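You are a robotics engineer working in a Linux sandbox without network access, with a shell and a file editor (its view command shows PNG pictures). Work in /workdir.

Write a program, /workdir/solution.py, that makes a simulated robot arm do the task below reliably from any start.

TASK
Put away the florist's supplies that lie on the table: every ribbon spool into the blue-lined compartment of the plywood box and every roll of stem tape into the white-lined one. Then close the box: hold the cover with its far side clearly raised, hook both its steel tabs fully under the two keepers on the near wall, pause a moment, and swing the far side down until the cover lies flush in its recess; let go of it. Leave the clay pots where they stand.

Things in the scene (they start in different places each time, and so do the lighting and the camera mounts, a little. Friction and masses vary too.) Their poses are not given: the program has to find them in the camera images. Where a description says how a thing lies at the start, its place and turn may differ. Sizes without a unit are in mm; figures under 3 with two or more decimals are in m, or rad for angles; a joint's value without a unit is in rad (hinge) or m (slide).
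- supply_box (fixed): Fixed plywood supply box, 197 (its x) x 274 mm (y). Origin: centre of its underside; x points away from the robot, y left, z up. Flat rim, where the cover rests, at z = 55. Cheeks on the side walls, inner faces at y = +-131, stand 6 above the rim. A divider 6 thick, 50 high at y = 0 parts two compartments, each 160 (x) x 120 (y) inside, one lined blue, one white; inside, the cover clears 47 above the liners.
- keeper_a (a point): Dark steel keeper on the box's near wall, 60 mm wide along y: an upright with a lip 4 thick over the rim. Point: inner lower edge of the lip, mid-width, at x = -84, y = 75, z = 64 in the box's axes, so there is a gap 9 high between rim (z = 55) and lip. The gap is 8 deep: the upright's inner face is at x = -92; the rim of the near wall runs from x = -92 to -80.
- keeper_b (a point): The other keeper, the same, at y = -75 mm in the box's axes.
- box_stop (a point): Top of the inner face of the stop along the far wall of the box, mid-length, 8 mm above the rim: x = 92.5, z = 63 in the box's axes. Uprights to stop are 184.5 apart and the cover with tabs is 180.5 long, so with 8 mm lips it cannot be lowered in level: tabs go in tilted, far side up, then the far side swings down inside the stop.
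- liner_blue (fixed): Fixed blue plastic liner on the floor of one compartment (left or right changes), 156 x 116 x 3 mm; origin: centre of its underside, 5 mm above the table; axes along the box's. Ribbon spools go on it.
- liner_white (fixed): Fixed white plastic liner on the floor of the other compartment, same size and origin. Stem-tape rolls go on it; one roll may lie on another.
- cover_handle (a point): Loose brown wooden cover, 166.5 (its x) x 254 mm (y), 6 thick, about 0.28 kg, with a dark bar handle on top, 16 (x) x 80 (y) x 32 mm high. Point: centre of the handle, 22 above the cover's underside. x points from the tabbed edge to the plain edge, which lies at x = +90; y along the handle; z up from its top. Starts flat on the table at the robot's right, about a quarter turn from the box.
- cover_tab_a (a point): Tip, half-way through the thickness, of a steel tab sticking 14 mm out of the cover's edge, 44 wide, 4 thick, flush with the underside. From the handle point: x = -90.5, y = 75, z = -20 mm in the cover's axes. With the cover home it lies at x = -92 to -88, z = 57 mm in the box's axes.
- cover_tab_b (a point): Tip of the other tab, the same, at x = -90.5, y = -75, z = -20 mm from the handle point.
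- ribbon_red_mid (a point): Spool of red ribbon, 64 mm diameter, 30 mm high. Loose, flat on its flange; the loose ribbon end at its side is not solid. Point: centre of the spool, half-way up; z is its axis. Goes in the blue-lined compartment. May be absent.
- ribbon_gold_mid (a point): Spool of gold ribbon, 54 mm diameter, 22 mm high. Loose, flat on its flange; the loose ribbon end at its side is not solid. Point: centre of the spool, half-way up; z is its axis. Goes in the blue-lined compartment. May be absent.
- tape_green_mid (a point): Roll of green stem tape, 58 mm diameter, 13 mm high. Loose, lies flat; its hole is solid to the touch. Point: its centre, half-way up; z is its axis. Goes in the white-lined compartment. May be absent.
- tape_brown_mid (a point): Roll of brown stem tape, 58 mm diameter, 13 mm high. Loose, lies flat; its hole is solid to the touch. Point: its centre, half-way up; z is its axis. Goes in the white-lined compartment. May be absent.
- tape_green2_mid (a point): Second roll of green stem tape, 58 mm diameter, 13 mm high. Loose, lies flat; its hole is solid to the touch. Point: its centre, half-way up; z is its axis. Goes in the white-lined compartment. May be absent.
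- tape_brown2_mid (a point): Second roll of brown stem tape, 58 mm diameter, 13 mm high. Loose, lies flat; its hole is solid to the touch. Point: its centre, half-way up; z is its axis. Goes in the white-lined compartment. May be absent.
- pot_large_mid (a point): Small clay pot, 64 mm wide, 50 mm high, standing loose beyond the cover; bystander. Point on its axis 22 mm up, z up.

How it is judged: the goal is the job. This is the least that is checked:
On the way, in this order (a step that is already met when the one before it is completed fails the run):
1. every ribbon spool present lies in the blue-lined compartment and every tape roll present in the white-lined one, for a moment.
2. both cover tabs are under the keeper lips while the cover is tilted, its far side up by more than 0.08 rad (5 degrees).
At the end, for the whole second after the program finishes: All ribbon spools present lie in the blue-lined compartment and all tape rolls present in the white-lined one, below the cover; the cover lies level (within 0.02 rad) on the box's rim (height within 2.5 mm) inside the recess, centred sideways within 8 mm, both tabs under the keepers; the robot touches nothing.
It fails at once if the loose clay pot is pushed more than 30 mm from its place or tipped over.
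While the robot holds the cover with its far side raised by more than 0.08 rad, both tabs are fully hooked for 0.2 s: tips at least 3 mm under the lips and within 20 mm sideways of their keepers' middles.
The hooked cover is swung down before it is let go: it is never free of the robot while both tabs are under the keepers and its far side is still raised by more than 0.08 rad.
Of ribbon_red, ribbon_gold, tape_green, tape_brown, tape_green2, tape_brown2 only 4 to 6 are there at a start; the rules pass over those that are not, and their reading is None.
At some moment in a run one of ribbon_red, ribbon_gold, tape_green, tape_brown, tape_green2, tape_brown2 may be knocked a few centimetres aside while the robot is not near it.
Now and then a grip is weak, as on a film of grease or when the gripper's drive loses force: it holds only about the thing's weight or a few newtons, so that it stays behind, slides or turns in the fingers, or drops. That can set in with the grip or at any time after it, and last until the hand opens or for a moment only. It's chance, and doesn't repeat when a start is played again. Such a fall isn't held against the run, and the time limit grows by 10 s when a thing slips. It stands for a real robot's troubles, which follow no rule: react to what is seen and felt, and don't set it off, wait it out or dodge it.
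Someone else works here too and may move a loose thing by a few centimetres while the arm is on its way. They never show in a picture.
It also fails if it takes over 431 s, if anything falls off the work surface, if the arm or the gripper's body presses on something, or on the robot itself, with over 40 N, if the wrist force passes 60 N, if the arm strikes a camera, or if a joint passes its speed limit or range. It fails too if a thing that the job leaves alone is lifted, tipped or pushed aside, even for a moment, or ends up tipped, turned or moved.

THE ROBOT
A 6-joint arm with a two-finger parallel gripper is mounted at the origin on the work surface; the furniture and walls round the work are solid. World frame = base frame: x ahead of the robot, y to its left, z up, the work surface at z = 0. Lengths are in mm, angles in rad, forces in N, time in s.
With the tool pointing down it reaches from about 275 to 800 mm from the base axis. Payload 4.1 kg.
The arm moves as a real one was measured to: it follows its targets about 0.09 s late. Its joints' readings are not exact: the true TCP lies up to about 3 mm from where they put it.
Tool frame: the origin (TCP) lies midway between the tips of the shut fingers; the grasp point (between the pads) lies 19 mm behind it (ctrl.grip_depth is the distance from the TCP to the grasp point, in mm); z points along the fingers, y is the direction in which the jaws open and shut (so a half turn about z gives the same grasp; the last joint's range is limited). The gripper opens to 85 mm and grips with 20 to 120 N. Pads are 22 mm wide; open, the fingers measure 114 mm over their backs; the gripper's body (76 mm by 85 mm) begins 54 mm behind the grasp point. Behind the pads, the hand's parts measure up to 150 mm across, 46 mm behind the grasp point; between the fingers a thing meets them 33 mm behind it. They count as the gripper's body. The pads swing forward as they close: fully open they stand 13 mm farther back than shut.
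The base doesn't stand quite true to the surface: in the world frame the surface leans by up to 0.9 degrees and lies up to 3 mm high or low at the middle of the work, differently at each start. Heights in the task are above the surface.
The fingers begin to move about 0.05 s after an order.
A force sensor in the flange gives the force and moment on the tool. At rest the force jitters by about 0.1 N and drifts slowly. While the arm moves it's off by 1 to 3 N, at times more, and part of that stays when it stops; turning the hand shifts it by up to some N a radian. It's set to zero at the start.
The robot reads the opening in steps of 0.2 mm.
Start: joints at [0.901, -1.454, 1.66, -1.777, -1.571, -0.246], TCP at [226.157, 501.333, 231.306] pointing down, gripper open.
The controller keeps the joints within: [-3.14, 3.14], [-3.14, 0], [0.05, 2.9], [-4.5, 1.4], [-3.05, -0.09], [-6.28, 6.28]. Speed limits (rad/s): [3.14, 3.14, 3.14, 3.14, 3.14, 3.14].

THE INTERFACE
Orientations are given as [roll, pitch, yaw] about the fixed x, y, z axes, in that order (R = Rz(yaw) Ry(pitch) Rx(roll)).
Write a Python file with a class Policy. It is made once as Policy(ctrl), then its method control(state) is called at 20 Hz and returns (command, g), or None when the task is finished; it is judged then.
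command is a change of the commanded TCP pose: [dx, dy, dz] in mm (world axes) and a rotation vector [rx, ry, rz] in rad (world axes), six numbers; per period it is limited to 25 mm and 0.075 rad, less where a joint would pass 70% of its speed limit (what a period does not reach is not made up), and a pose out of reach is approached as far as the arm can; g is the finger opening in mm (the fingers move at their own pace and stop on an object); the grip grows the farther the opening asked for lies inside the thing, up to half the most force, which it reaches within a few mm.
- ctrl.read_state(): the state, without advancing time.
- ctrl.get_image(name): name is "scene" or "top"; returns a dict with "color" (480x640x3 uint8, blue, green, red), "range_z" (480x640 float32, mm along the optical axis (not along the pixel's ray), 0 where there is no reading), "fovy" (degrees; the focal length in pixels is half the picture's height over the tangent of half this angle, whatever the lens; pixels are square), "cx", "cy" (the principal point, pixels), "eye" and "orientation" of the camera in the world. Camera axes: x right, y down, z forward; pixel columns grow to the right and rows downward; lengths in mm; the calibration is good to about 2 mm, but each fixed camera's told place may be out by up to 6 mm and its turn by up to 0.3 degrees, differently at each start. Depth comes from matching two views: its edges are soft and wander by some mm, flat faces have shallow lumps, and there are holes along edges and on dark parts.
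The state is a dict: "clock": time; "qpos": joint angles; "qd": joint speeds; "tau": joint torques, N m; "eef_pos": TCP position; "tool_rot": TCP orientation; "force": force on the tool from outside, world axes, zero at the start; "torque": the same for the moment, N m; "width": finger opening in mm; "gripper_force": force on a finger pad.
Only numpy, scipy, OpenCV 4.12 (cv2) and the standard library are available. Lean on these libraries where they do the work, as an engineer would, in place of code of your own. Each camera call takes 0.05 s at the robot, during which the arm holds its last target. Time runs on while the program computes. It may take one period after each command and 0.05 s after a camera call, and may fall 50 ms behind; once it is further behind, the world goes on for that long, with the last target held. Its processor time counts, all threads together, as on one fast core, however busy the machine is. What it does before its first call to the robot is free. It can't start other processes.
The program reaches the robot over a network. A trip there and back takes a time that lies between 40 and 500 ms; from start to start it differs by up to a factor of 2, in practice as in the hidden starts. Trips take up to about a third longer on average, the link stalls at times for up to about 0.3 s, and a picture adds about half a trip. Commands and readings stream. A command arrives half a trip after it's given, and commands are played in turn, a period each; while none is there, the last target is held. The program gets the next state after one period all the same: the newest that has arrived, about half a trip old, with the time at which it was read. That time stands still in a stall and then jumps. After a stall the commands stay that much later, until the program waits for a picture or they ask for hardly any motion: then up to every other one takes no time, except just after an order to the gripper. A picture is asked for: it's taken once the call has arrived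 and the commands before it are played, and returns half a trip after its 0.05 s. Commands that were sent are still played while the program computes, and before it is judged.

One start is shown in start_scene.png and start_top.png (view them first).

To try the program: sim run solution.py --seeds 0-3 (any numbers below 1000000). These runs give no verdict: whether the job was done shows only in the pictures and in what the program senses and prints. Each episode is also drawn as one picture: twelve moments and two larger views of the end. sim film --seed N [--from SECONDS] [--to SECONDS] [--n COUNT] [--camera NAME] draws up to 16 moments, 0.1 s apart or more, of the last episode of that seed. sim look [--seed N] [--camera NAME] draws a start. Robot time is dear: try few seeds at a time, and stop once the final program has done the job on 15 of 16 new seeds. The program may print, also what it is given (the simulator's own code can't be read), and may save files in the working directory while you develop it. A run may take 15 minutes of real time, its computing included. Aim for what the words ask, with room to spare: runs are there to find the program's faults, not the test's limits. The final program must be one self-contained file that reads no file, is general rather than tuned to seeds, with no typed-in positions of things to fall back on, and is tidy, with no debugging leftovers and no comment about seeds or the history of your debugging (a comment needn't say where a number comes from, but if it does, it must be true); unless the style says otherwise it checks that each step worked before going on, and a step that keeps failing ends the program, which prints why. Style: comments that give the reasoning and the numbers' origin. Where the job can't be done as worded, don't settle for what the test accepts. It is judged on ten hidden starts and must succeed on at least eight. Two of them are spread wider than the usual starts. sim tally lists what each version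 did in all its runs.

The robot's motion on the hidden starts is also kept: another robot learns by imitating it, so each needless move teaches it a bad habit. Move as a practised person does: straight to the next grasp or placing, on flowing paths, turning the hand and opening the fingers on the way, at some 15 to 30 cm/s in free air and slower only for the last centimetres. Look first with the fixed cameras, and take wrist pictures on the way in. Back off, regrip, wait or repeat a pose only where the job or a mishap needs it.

View /workdir/start_scene.png

View /workdir/start_top.png

```bash
cd /workdir; ls -la; sim --help; sim run --help; sim look --help; sim film --help; nproc; python3 -V
```

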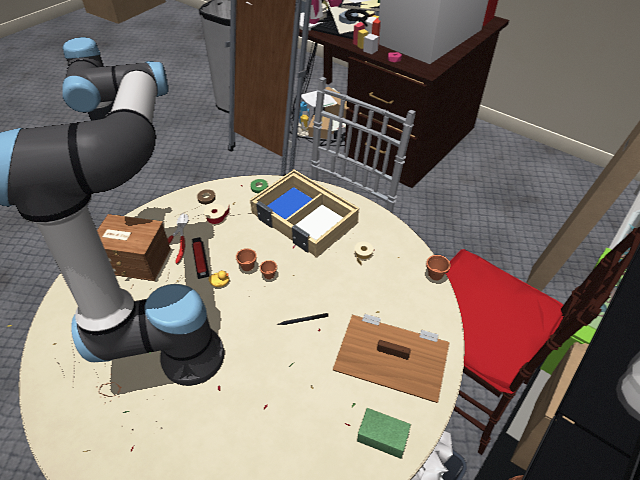

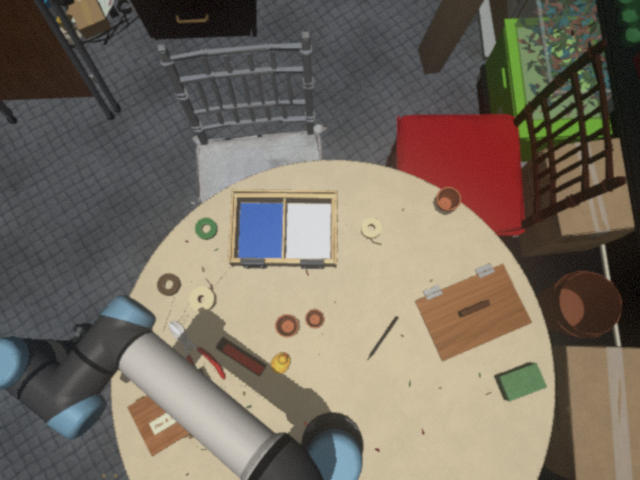

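```text
total 972
drwxr-xr-x  3 agent agent   4096 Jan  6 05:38 .
drwxr-xr-x 23 root  root    4096 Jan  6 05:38 ..
drwxr-xr-x  2 agent agent   4096 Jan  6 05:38 pics
-rw-r--r--  1 agent agent 503412 Jan  1  1970 start_scene.png
-rw-r--r--  1 agent agent 475466 Jan  1  1970 start_top.png
usage: sim [-h] {run,look,film,tally} ...

positional arguments:
  {run,look,film,tally}

options:
  -h, --help            show this help message and exit
usage: sim run [-h] [--seeds SEEDS] [--film] program

positional arguments:
  program

options:
  -h, --help     show this help message and exit
  --seeds SEEDS
  --film
usage: sim look [-h] [--seed SEED] [--camera CAMERA]

options:
  -h, --help       show this help message and exit
  --seed SEED
  --camera CAMERA
usage: sim film [-h] [--seed SEED] [--from START] [--to STOP] [--n N]
                [--camera CAMERA]

options:
  -h, --help       show this help message and exit
  --seed SEED
  --from START
  --to STOP
  --n N
  --camera CAMERA
4
Python 3.13.15
```

```bash
cd /workdir; mkdir -p data; cat > grab.py <<'E'
import numpy as np, pickle, time, os
class Policy:
    def __init__(s, ctrl):
        s.c=ctrl
        st=ctrl.read_state()
        print({k:(np.round(v,3).tolist()) for k,v in st.items()}, ctrl.grip_depth, [a for a in dir(ctrl) if not a.startswith('_')])
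        d={'state':st}
        for n in ('top','scene','top','scene'):
            im=ctrl.get_image(n); d.setdefault(n,[]).append(im)
            print(n, ctrl.read_state()['clock'], {k:v for k,v in im.items() if k not in('color','range_z')})
        pickle.dump(d,open('data/g_%d.pkl'%time.time_ns(),'wb'))
    def control(s,state):
        return None
E
time sim run grab.py --seeds 0-7; ls data pics; python3 -c "import matplotlib" 
```

```text
seed 0: ran (3.43 s)
  peaks (forces smoothed over 0.04 s; joint_speed as a share of its limit): {'wrist_N': 0.03, 'joint_speed': 0.0}
  printed:
    {'clock': 0.0, 'qpos': [0.901, -1.454, 1.66, -1.777, -1.571, -0.246], 'qd': [0.001, -0.0, -0.002, -0.0, -0.001, -0.0], 'tau': [-0.051, -28.166, -22.627, -2.508, -0.013, 0.002], 'eef_pos': [226.154, 501.32, 231.297], 'tool_rot': [-3.142, 0.0, 1.147], 'force': [0.0, 0.0, 0.0], 'torque': [-0.0, -0.001, 0.001], 'gripper_force': 0.0, 'width': 85.34} 18.700000000000003 ['MotionError', 'get_image', 'grip_depth', 'read_state']
    top 0.35 {'fovy': 49.574478973368876, 'cx': 322.28144839046615, 'cy': 242.64359713781502, 'eye': array([2.13498618e+02, 9.92529825e-01, 1.35454505e+03]), 'orientation': array([-2.92303221,  0.00720596, -1.57490779])}
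    scene 0.9167 {'fovy': 51.450442834846605, 'cx': 320.11961879815726, 'cy': 233.54657800477895, 'eye': array([-301.87236528, -640.14163974, 1080.85093698]), 'orientation': array([-2.36732516,  0.0312996 , -0.92632002])}
    top 1.4083 {'fovy': 49.574478973368876, 'cx': 322.28144839046615, 'cy': 242.64359713781502, 'eye': array([2.13498618e+02, 9.92529825e-01, 1.35454505e+03]), 'orientation': array([-2.92303221,  0.00720596, -1.57490779])}
    scene 1.9583 {'fovy': 51.450442834846605, 'cx': 320.11961879815726, 'cy': 233.54657800477895, 'eye': array([-301.87236528, -640.14163974, 1080.85093698]), 'orientation': array([-2.36732516,  0.0312996 , -0.92632002])}
seed 1: ran (3.55 s)
  peaks (forces smoothed over 0.04 s; joint_speed as a share of its limit): {'wrist_N': 0.03, 'joint_speed': 0.0}
  printed:
    {'clock': 0.0, 'qpos': [0.901, -1.453, 1.66, -1.777, -1.571, -0.246], 'qd': [-0.001, 0.0, -0.003, 0.001, 0.001, 0.002], 'tau': [-0.399, -27.599, -22.711, -2.53, -0.013, 0.005], 'eef_pos': [226.157, 501.333, 231.297], 'tool_rot': [3.142, 0.0, 1.147], 'force': [0.0, 0.0, 0.0], 'torque': [0.013, 0.008, 0.005], 'gripper_force': 0.0, 'width': 85.34} 18.700000000000003 ['MotionError', 'get_image', 'grip_depth', 'read_state']
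    top 0.3667 {'fovy': 49.574478973368876, 'cx': 322.28144839046615, 'cy': 242.64359713781502, 'eye': array([ 229.67532608,    2.71808697, 1350.38598644]), 'orientation': array([-2.95950985, -0.00417978, -1.58971337])}
    scene 0.9417 {'fovy': 51.450442834846605, 'cx': 320.11961879815726, 'cy': 233.54657800477895, 'eye': array([-272.43189434, -611.81616168, 1095.78925302]), 'orientation': array([-2.37317637,  0.01047902, -0.91163794])}
    top 1.5417 {'fovy': 49.574478973368876, 'cx': 322.28144839046615, 'cy': 242.64359713781502, 'eye': array([ 229.67532608,    2.71808697, 1350.38598644]), 'orientation': array([-2.95950985, -0.00417978, -1.58971337])}
    scene 2.0583 {'fovy': 51.450442834846605, 'cx': 320.11961879815726, 'cy': 233.54657800477895, 'eye': array([-272.43189434, -611.81616168, 1095.78925302]), 'orientation': array([-2.37317637,  0.01047902, -0.91163794])}
seed 2: ran (3.47 s)
  peaks (forces smoothed over 0.04 s; joint_speed as a share of its limit): {'wrist_N': 0.03, 'joint_speed': 0.0}
  printed:
    {'clock': 0.0, 'qpos': [0.901, -1.453, 1.66, -1.777, -1.571, -0.246], 'qd': [-0.001, -0.001, 0.001, 0.001, 0.001, -0.001], 'tau': [0.032, -28.31, -22.606, -2.502, -0.011, -0.004], 'eef_pos': [226.143, 501.33, 231.29], 'tool_rot': [3.142, 0.0, 1.147], 'force': [0.0, 0.0, 0.0], 'torque': [-0.0, 0.002, 0.001], 'gripper_force': 0.0, 'width': 85.34} 18.700000000000003 ['MotionError', 'get_image', 'grip_depth', 'read_state']
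    top 0.3833 {'fovy': 49.574478973368876, 'cx': 322.28144839046615, 'cy': 242.64359713781502, 'eye': array([ 195.56516092,  -20.22808327, 1374.64299001]), 'orientation': array([-2.92578889,  0.01850542, -1.5953722 ])}
    scene 0.925 {'fovy': 51.450442834846605, 'cx': 320.11961879815726, 'cy': 233.54657800477895, 'eye': array([-309.69146692, -642.71088122, 1082.54752251]), 'orientation': array([-2.36267012,  0.00533761, -0.90686123])}
    top 1.475 {'fovy': 49.574478973368876, 'cx': 322.28144839046615, 'cy': 242.64359713781502, 'eye': array([ 195.56516092,  -20.22808327, 1374.64299001]), 'orientation': array([-2.92578889,  0.01850542, -1.5953722 ])}
    scene 1.9667 {'fovy': 51.450442834846605, 'cx': 320.11961879815726, 'cy': 233.54657800477895, 'eye': array([-309.69146692, -642.71088122, 1082.54752251]), 'orientation': array([-2.36267012,  0.00533761, -0.90686123])}
seed 3: ran (3.2 s)
  peaks (forces smoothed over 0.04 s; joint_speed as a share of its limit): {'wrist_N': 0.03, 'joint_speed': 0.0}
  printed:
    {'clock': 0.0, 'qpos': [0.901, -1.453, 1.66, -1.777, -1.571, -0.246], 'qd': [-0.001, 0.001, 0.0, 0.001, -0.0, -0.001], 'tau': [0.448, -28.428, -22.589, -2.491, 0.013, -0.001], 'eef_pos': [226.146, 501.341, 231.301], 'tool_rot': [-3.142, 0.0, 1.147], 'force': [0.0, 0.0, 0.0], 'torque': [-0.01, 0.002, 0.008], 'gripper_force': 0.0, 'width': 85.34} 18.700000000000003 ['MotionError', 'get_image', 'grip_depth', 'read_state']
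    top 0.325 {'fovy': 49.574478973368876, 'cx': 322.28144839046615, 'cy': 242.64359713781502, 'eye': array([ 194.07961033,  -12.24695714, 1364.39176099]), 'orientation': array([-2.92528396,  0.00305357, -1.55214067])}
    scene 0.7833 {'fovy': 51.450442834846605, 'cx': 320.11961879815726, 'cy': 233.54657800477895, 'eye': array([-313.45836872, -624.41723449, 1079.23205412]), 'orientation': array([-2.35268087, -0.02596947, -0.87389932])}
    top 1.3 {'fovy': 49.574478973368876, 'cx': 322.28144839046615, 'cy': 242.64359713781502, 'eye': array([ 194.07961033,  -12.24695714, 1364.39176099]), 'orientation': array([-2.92528396,  0.00305357, -1.55214067])}
    scene 1.7583 {'fovy': 51.450442834846605, 'cx': 320.11961879815726, 'cy': 233.54657800477895, 'eye': array([-313.45836872, -624.41723449, 1079.23205412]), 'orientation': array([-2.35268087, -0.02596947, -0.87389932])}
seed 4: ran (3.3 s)
  peaks (forces smoothed over 0.04 s; joint_speed as a share of its limit): {'wrist_N': 0.03, 'joint_speed': 0.0}
  printed:
    {'clock': 0.0, 'qpos': [0.901, -1.453, 1.66, -1.777, -1.571, -0.246], 'qd': [-0.0, 0.001, -0.0, -0.002, -0.0, -0.0], 'tau': [-0.276, -27.641, -22.711, -2.528, -0.017, -0.003], 'eef_pos': [226.144, 501.333, 231.294], 'tool_rot': [-3.142, 0.0, 1.147], 'force': [0.0, 0.0, 0.0], 'torque': [0.002, -0.003, 0.016], 'gripper_force': 0.0, 'width': 85.34} 18.700000000000003 ['MotionError', 'get_image', 'grip_depth', 'read_state']
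    top 0.3833 {'fovy': 49.574478973368876, 'cx': 322.28144839046615, 'cy': 242.64359713781502, 'eye': array([ 226.97436063,    3.37918001, 1349.12325001]), 'orientation': array([-2.92960825,  0.00302833, -1.6416032 ])}
    scene 0.825 {'fovy': 51.450442834846605, 'cx': 320.11961879815726, 'cy': 233.54657800477895, 'eye': array([-280.95804258, -605.96430714, 1118.93432464]), 'orientation': array([-2.39593953e+00,  4.59809399e-04, -9.13726682e-01])}
    top 1.3667 {'fovy': 49.574478973368876, 'cx': 322.28144839046615, 'cy': 242.64359713781502, 'eye': array([ 226.97436063,    3.37918001, 1349.12325001]), 'orientation': array([-2.92960825,  0.00302833, -1.6416032 ])}
    scene 1.85 {'fovy': 51.450442834846605, 'cx': 320.11961879815726, 'cy': 233.54657800477895, 'eye': array([-280.95804258, -605.96430714, 1118.93432464]), 'orientation': array([-2.39593953e+00,  4.59809399e-04, -9.13726682e-01])}
seed 5: ran (3.43 s)
  peaks (forces smoothed over 0.04 s; joint_speed as a share of its limit): {'wrist_N': 0.02, 'joint_speed': 0.0}
  printed:
    {'clock': 0.0, 'qpos': [0.901, -1.454, 1.66, -1.777, -1.571, -0.246], 'qd': [0.0, 0.002, -0.001, -0.002, -0.0, -0.0], 'tau': [-0.074, -28.328, -22.611, -2.497, -0.023, 0.002], 'eef_pos': [226.149, 501.339, 231.311], 'tool_rot': [-3.142, -0.0, 1.147], 'force': [0.0, 0.0, 0.0], 'torque': [-0.015, -0.005, -0.001], 'gripper_force': 0.0, 'width': 85.34} 18.700000000000003 ['MotionError', 'get_image', 'grip_depth', 'read_state']
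    top 0.4583 {'fovy': 49.574478973368876, 'cx': 322.28144839046615, 'cy': 242.64359713781502, 'eye': array([ 189.91685814,  -17.70053831, 1372.99764653]), 'orientation': array([-2.91654382,  0.01656203, -1.60668148])}
    scene 0.9833 {'fovy': 51.450442834846605, 'cx': 320.11961879815726, 'cy': 233.54657800477895, 'eye': array([-294.95412097, -617.35968753, 1076.04282845]), 'orientation': array([-2.34435194,  0.02007593, -0.92989038])}
    top 1.4583 {'fovy': 49.574478973368876, 'cx': 322.28144839046615, 'cy': 242.64359713781502, 'eye': array([ 189.91685814,  -17.70053831, 1372.99764653]), 'orientation': array([-2.91654382,  0.01656203, -1.60668148])}
    scene 1.9417 {'fovy': 51.450442834846605, 'cx': 320.11961879815726, 'cy': 233.54657800477895, 'eye': array([-294.95412097, -617.35968753, 1076.04282845]), 'orientation': array([-2.34435194,  0.02007593, -0.92989038])}
seed 6: ran (3.71 s)
  peaks (forces smoothed over 0.04 s; joint_speed as a share of its limit): {'wrist_N': 0.02, 'joint_speed': 0.0}
  printed:
    {'clock': 0.0, 'qpos': [0.901, -1.454, 1.66, -1.777, -1.571, -0.246], 'qd': [-0.001, 0.001, -0.0, -0.001, -0.002, 0.001], 'tau': [-0.362, -27.755, -22.692, -2.518, -0.015, 0.002], 'eef_pos': [226.167, 501.325, 231.309], 'tool_rot': [3.142, -0.0, 1.147], 'force': [0.0, 0.0, 0.0], 'torque': [0.002, -0.01, 0.007], 'gripper_force': 0.0, 'width': 85.34} 18.700000000000003 ['MotionError', 'get_image', 'grip_depth', 'read_state']
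    top 0.4333 {'fovy': 49.574478973368876, 'cx': 322.28144839046615, 'cy': 242.64359713781502, 'eye': array([ 212.04133455,  -22.31591216, 1380.11646763]), 'orientation': array([-2.94273224, -0.00381071, -1.51375986])}
    scene 0.95 {'fovy': 51.450442834846605, 'cx': 320.11961879815726, 'cy': 233.54657800477895, 'eye': array([-272.52002023, -606.12868708, 1117.60291261]), 'orientation': array([-2.38036909,  0.02246722, -0.92639856])}
    top 1.6417 {'fovy': 49.574478973368876, 'cx': 322.28144839046615, 'cy': 242.64359713781502, 'eye': array([ 212.04133455,  -22.31591216, 1380.11646763]), 'orientation': array([-2.94273224, -0.00381071, -1.51375986])}
    scene 2.225 {'fovy': 51.450442834846605, 'cx': 320.11961879815726, 'cy': 233.54657800477895, 'eye': array([-272.52002023, -606.12868708, 1117.60291261]), 'orientation': array([-2.38036909,  0.02246722, -0.92639856])}
seed 7: ran (3.63 s)
  peaks (forces smoothed over 0.04 s; joint_speed as a share of its limit): {'wrist_N': 0.02, 'joint_speed': 0.0}
  printed:
    {'clock': 0.0, 'qpos': [0.901, -1.453, 1.66, -1.777, -1.571, -0.246], 'qd': [-0.001, 0.0, 0.0, -0.0, 0.001, -0.001], 'tau': [0.163, -28.467, -22.586, -2.483, -0.011, -0.007], 'eef_pos': [226.167, 501.341, 231.305], 'tool_rot': [-3.142, -0.0, 1.147], 'force': [0.0, 0.0, 0.0], 'torque': [0.012, -0.004, -0.011], 'gripper_force': 0.0, 'width': 85.34} 18.700000000000003 ['MotionError', 'get_image', 'grip_depth', 'read_state']
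    top 0.4167 {'fovy': 49.574478973368876, 'cx': 322.28144839046615, 'cy': 242.64359713781502, 'eye': array([ 204.7974789 ,   -5.83215798, 1343.47808663]), 'orientation': array([-2.93168934, -0.01217476, -1.58636943])}
    scene 1.025 {'fovy': 51.450442834846605, 'cx': 320.11961879815726, 'cy': 233.54657800477895, 'eye': array([-323.63586231, -637.51513899, 1068.30417621]), 'orientation': array([-2.33421815,  0.01739593, -0.94160065])}
    top 1.5417 {'fovy': 49.574478973368876, 'cx': 322.28144839046615, 'cy': 242.64359713781502, 'eye': array([ 204.7974789 ,   -5.83215798, 1343.47808663]), 'orientation': array([-2.93168934, -0.01217476, -1.58636943])}
    scene 2.1333 {'fovy': 51.450442834846605, 'cx': 320.11961879815726, 'cy': 233.54657800477895, 'eye': array([-323.63586231, -637.51513899, 1068.30417621]), 'orientation': array([-2.33421815,  0.01739593, -0.94160065])}
8 run
data:
g_1799213949536875469.pkl
g_1799213949685585910.pkl
g_1799213949979346703.pkl
g_1799213950139780813.pkl
g_1799213957198472032.pkl
g_1799213957300710506.pkl
g_1799213957738533060.pkl
g_1799213958010760154.pkl

pics:

real	0m17.458s
user	0m0.018s
sys	0m0.014s
Traceback (most recent call last):
  File "<string>", line 1, in <module>
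    import matplotlib
ModuleNotFoundError: No module named 'matplotlib'
```

```bash
cd /workdir; cat > v.py <<'E'
import pickle,glob,cv2,numpy as np
from scipy.spatial.transform import Rotation as Ro
D=[pickle.load(open(f,'rb')) for f in sorted(glob.glob('data/g_*.pkl'))]
if __name__=='__main__':
  for n in ('top','scene'):
    ims=[d[n][0]['color'][130:480,60:600] for d in D]
    ims=np.vstack([np.hstack(ims[i:i+3]) for i in (0,3)]+[np.hstack(ims[6:8]+[ims[0]*0])])
    cv2.imwrite('m_%s.png'%n,ims)
E
python3 v.py; ls pics
```

View /workdir/m_top.png

View /workdir/m_scene.png

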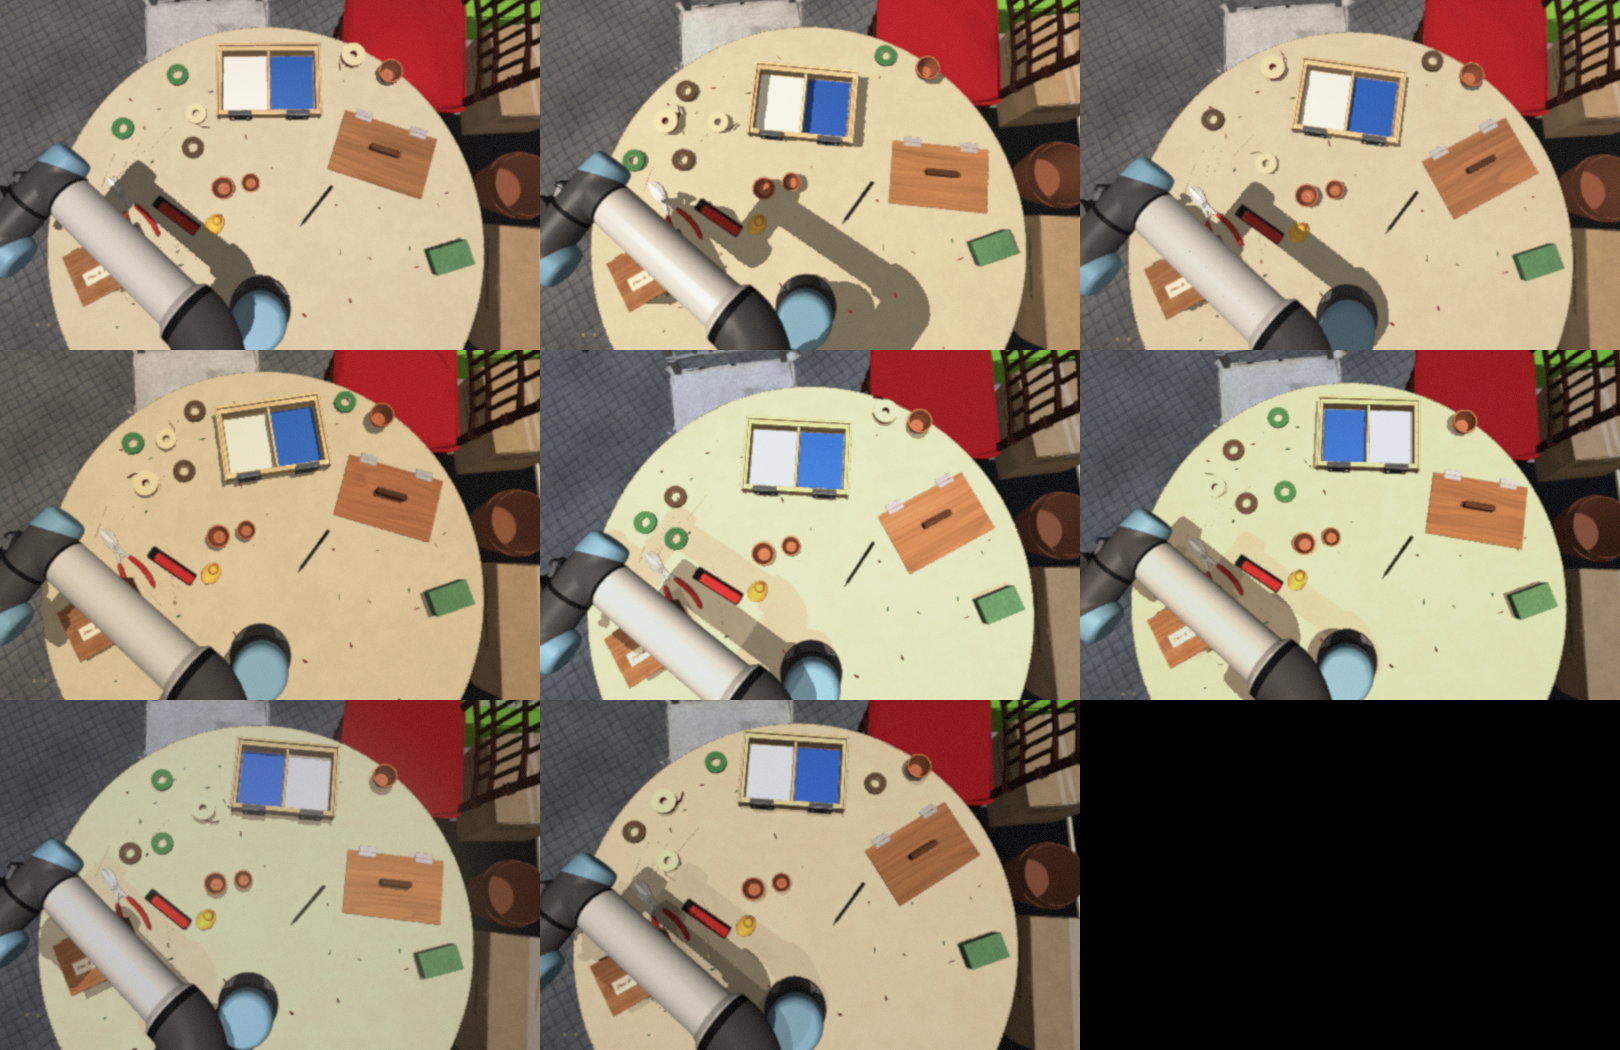

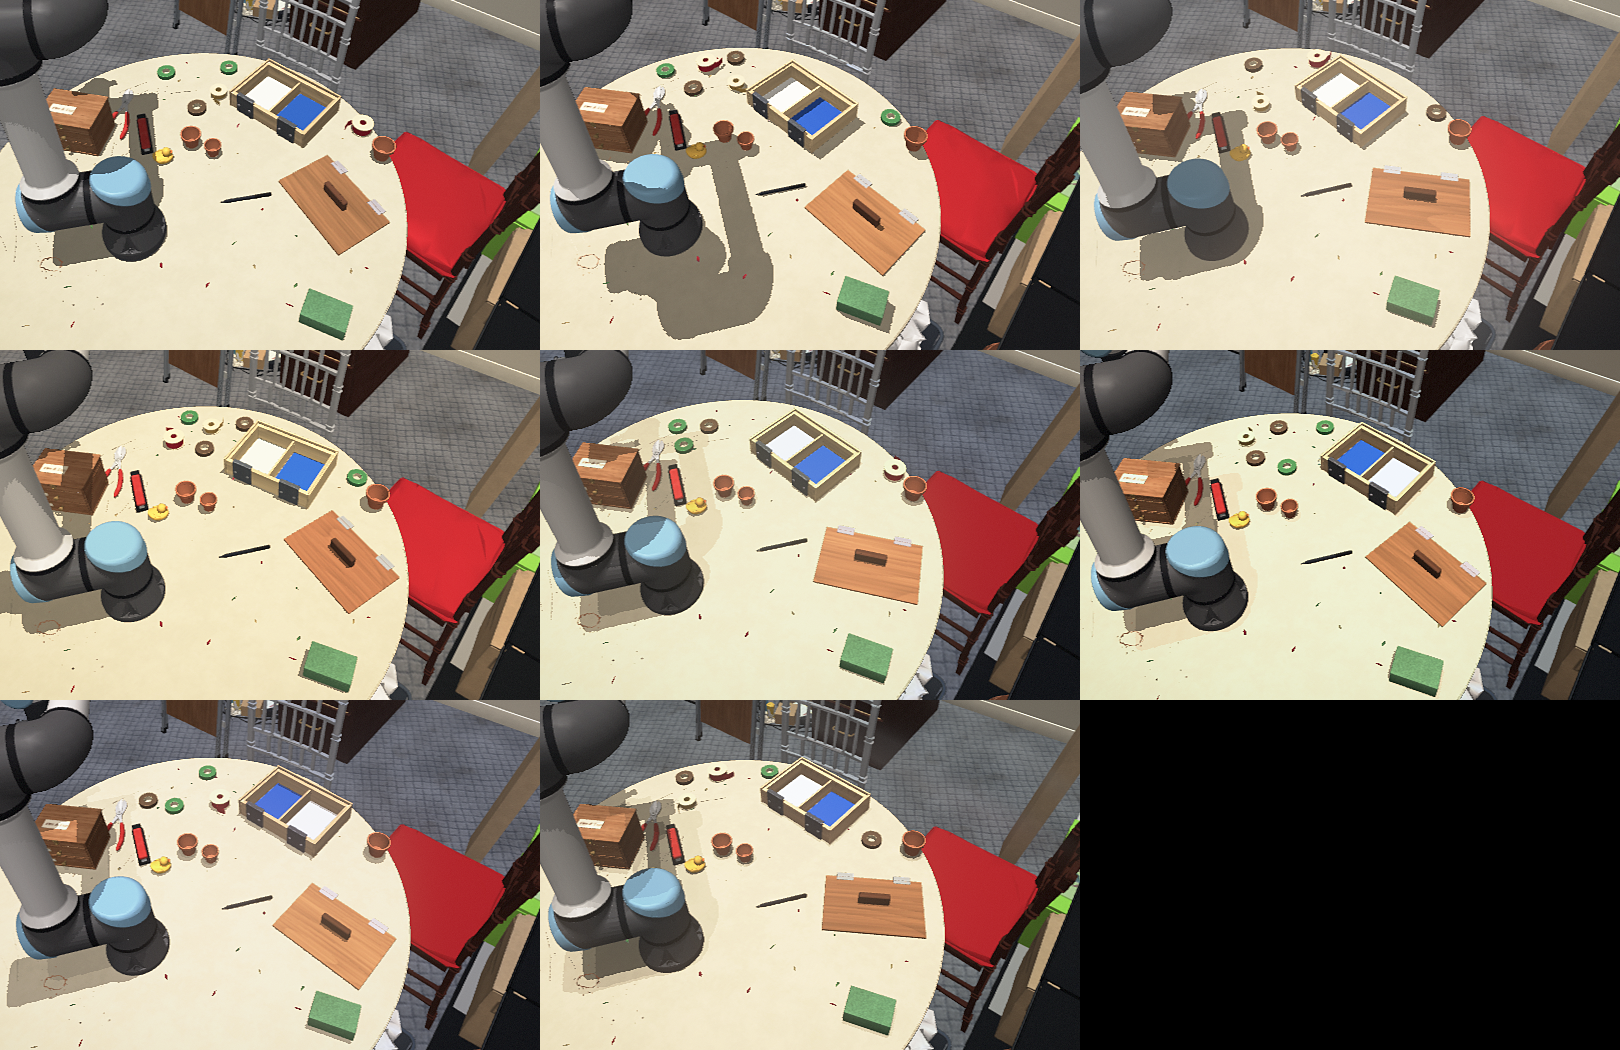

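```bash
cd /workdir; cat > v2.py <<'E'
from v import *
import sys
def cloud(im):
    z=im['range_z']; f=240/np.tan(np.radians(im['fovy'])/2)
    v,u=np.mgrid[:480,:640]
    P=np.dstack([(u-im['cx'])/f*z,(v-im['cy'])/f*z,z])
    R=Ro.from_euler('xyz',im['orientation']).as_matrix()
    return P@R.T+im['eye'], z>0
def plane(P,ok):
    m=ok&(abs(P[...,2])<25)&(np.hypot(P[...,0]-200,P[...,1])<600)
    Q=P[m]; w=np.ones(len(Q),bool)
    for t in (10,6,4,3,3):
        A=np.c_[Q[:,:2],np.ones(len(Q))]; c=np.linalg.lstsq(A[w],Q[w,2],rcond=None)[0]; r=Q[:,2]-A@c; w=abs(r)<t
    return c,r[w].std()
if __name__=='__main__':
  for i,d in enumerate(D):
    out=[]
    for n in ('top','scene'):
      for k in (0,1):
        im=d[n][k];P,ok=cloud(im);c,s=plane(P,ok);print(i,n,np.round(c[:2]*1000,1),round(c@[450,0,1],1),round(s,2))
        h=P[...,2]-(P[...,0]*c[0]+P[...,1]*c[1]+c[2])
        col=cv2.applyColorMap(np.clip((h+10)/80*255,0,255).astype(np.uint8),cv2.COLORMAP_TURBO);col[~ok]=0
        if k==0: out.append(np.hstack([im['color'][150:390,120:560],col[150:390,120:560]]))
    cv2.imwrite('h%d.png'%i,cv2.resize(np.vstack(out),None,fx=2,fy=2,interpolation=cv2.INTER_NEAREST))
E
python3 v2.py
```

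View /workdir/h1.png

```text
0 top [16.  -0.1] 0.4 1.67
0 top [16.2 -0.1] 0.6 1.66
0 scene [19.5  2.3] -3.6 1.63
0 scene [19.1  2.4] -3.8 1.62
1 top [ 4.8 12.3] 6.0 1.66
1 top [ 5.  12.2] 6.1 1.65
1 scene [ 4.8 15.4] 6.1 1.61
1 scene [ 5.4 15.9] 6.4 1.62
2 top [0.6 7.9] 6.7 1.66
2 top [0.8 7.6] 6.7 1.66
2 scene [-2.1 13.7] 7.9 1.61
2 scene [-2.4 13.8] 7.7 1.61
3 top [-10.7   2.3] -4.1 1.66
3 top [-10.8   2.4] -4.2 1.66
3 scene [-9.2  2.7] 3.3 1.63
3 scene [-9.3  2.5] 3.2 1.62
4 top [-8.7 -3.8] -6.8 1.66
4 top [-8.9 -3.4] -6.8 1.66
4 scene [-9.3 -3.6] 4.1 1.62
4 scene [-8.9 -3.8] 4.4 1.63
5 top [ 1.1 12.2] -3.1 1.66
5 top [ 1.  12.5] -3.1 1.66
5 scene [ 0.4 10.8] 2.4 1.62
5 scene [-0.2 11.1] 2.1 1.62
6 top [-7.8 -1.7] 3.0 1.66
6 top [-7.8 -1.8] 2.8 1.66
6 scene [-7.6  3.3] 7.5 1.61
6 scene [-7.7  2.4] 7.5 1.62
7 top [15.3 12.3] 6.0 1.66
7 top [15.8 12.8] 6.2 1.65
7 scene [ 7.3 14.2] 0.2 1.62
7 scene [ 7.7 14.3] 0.6 1.62
```

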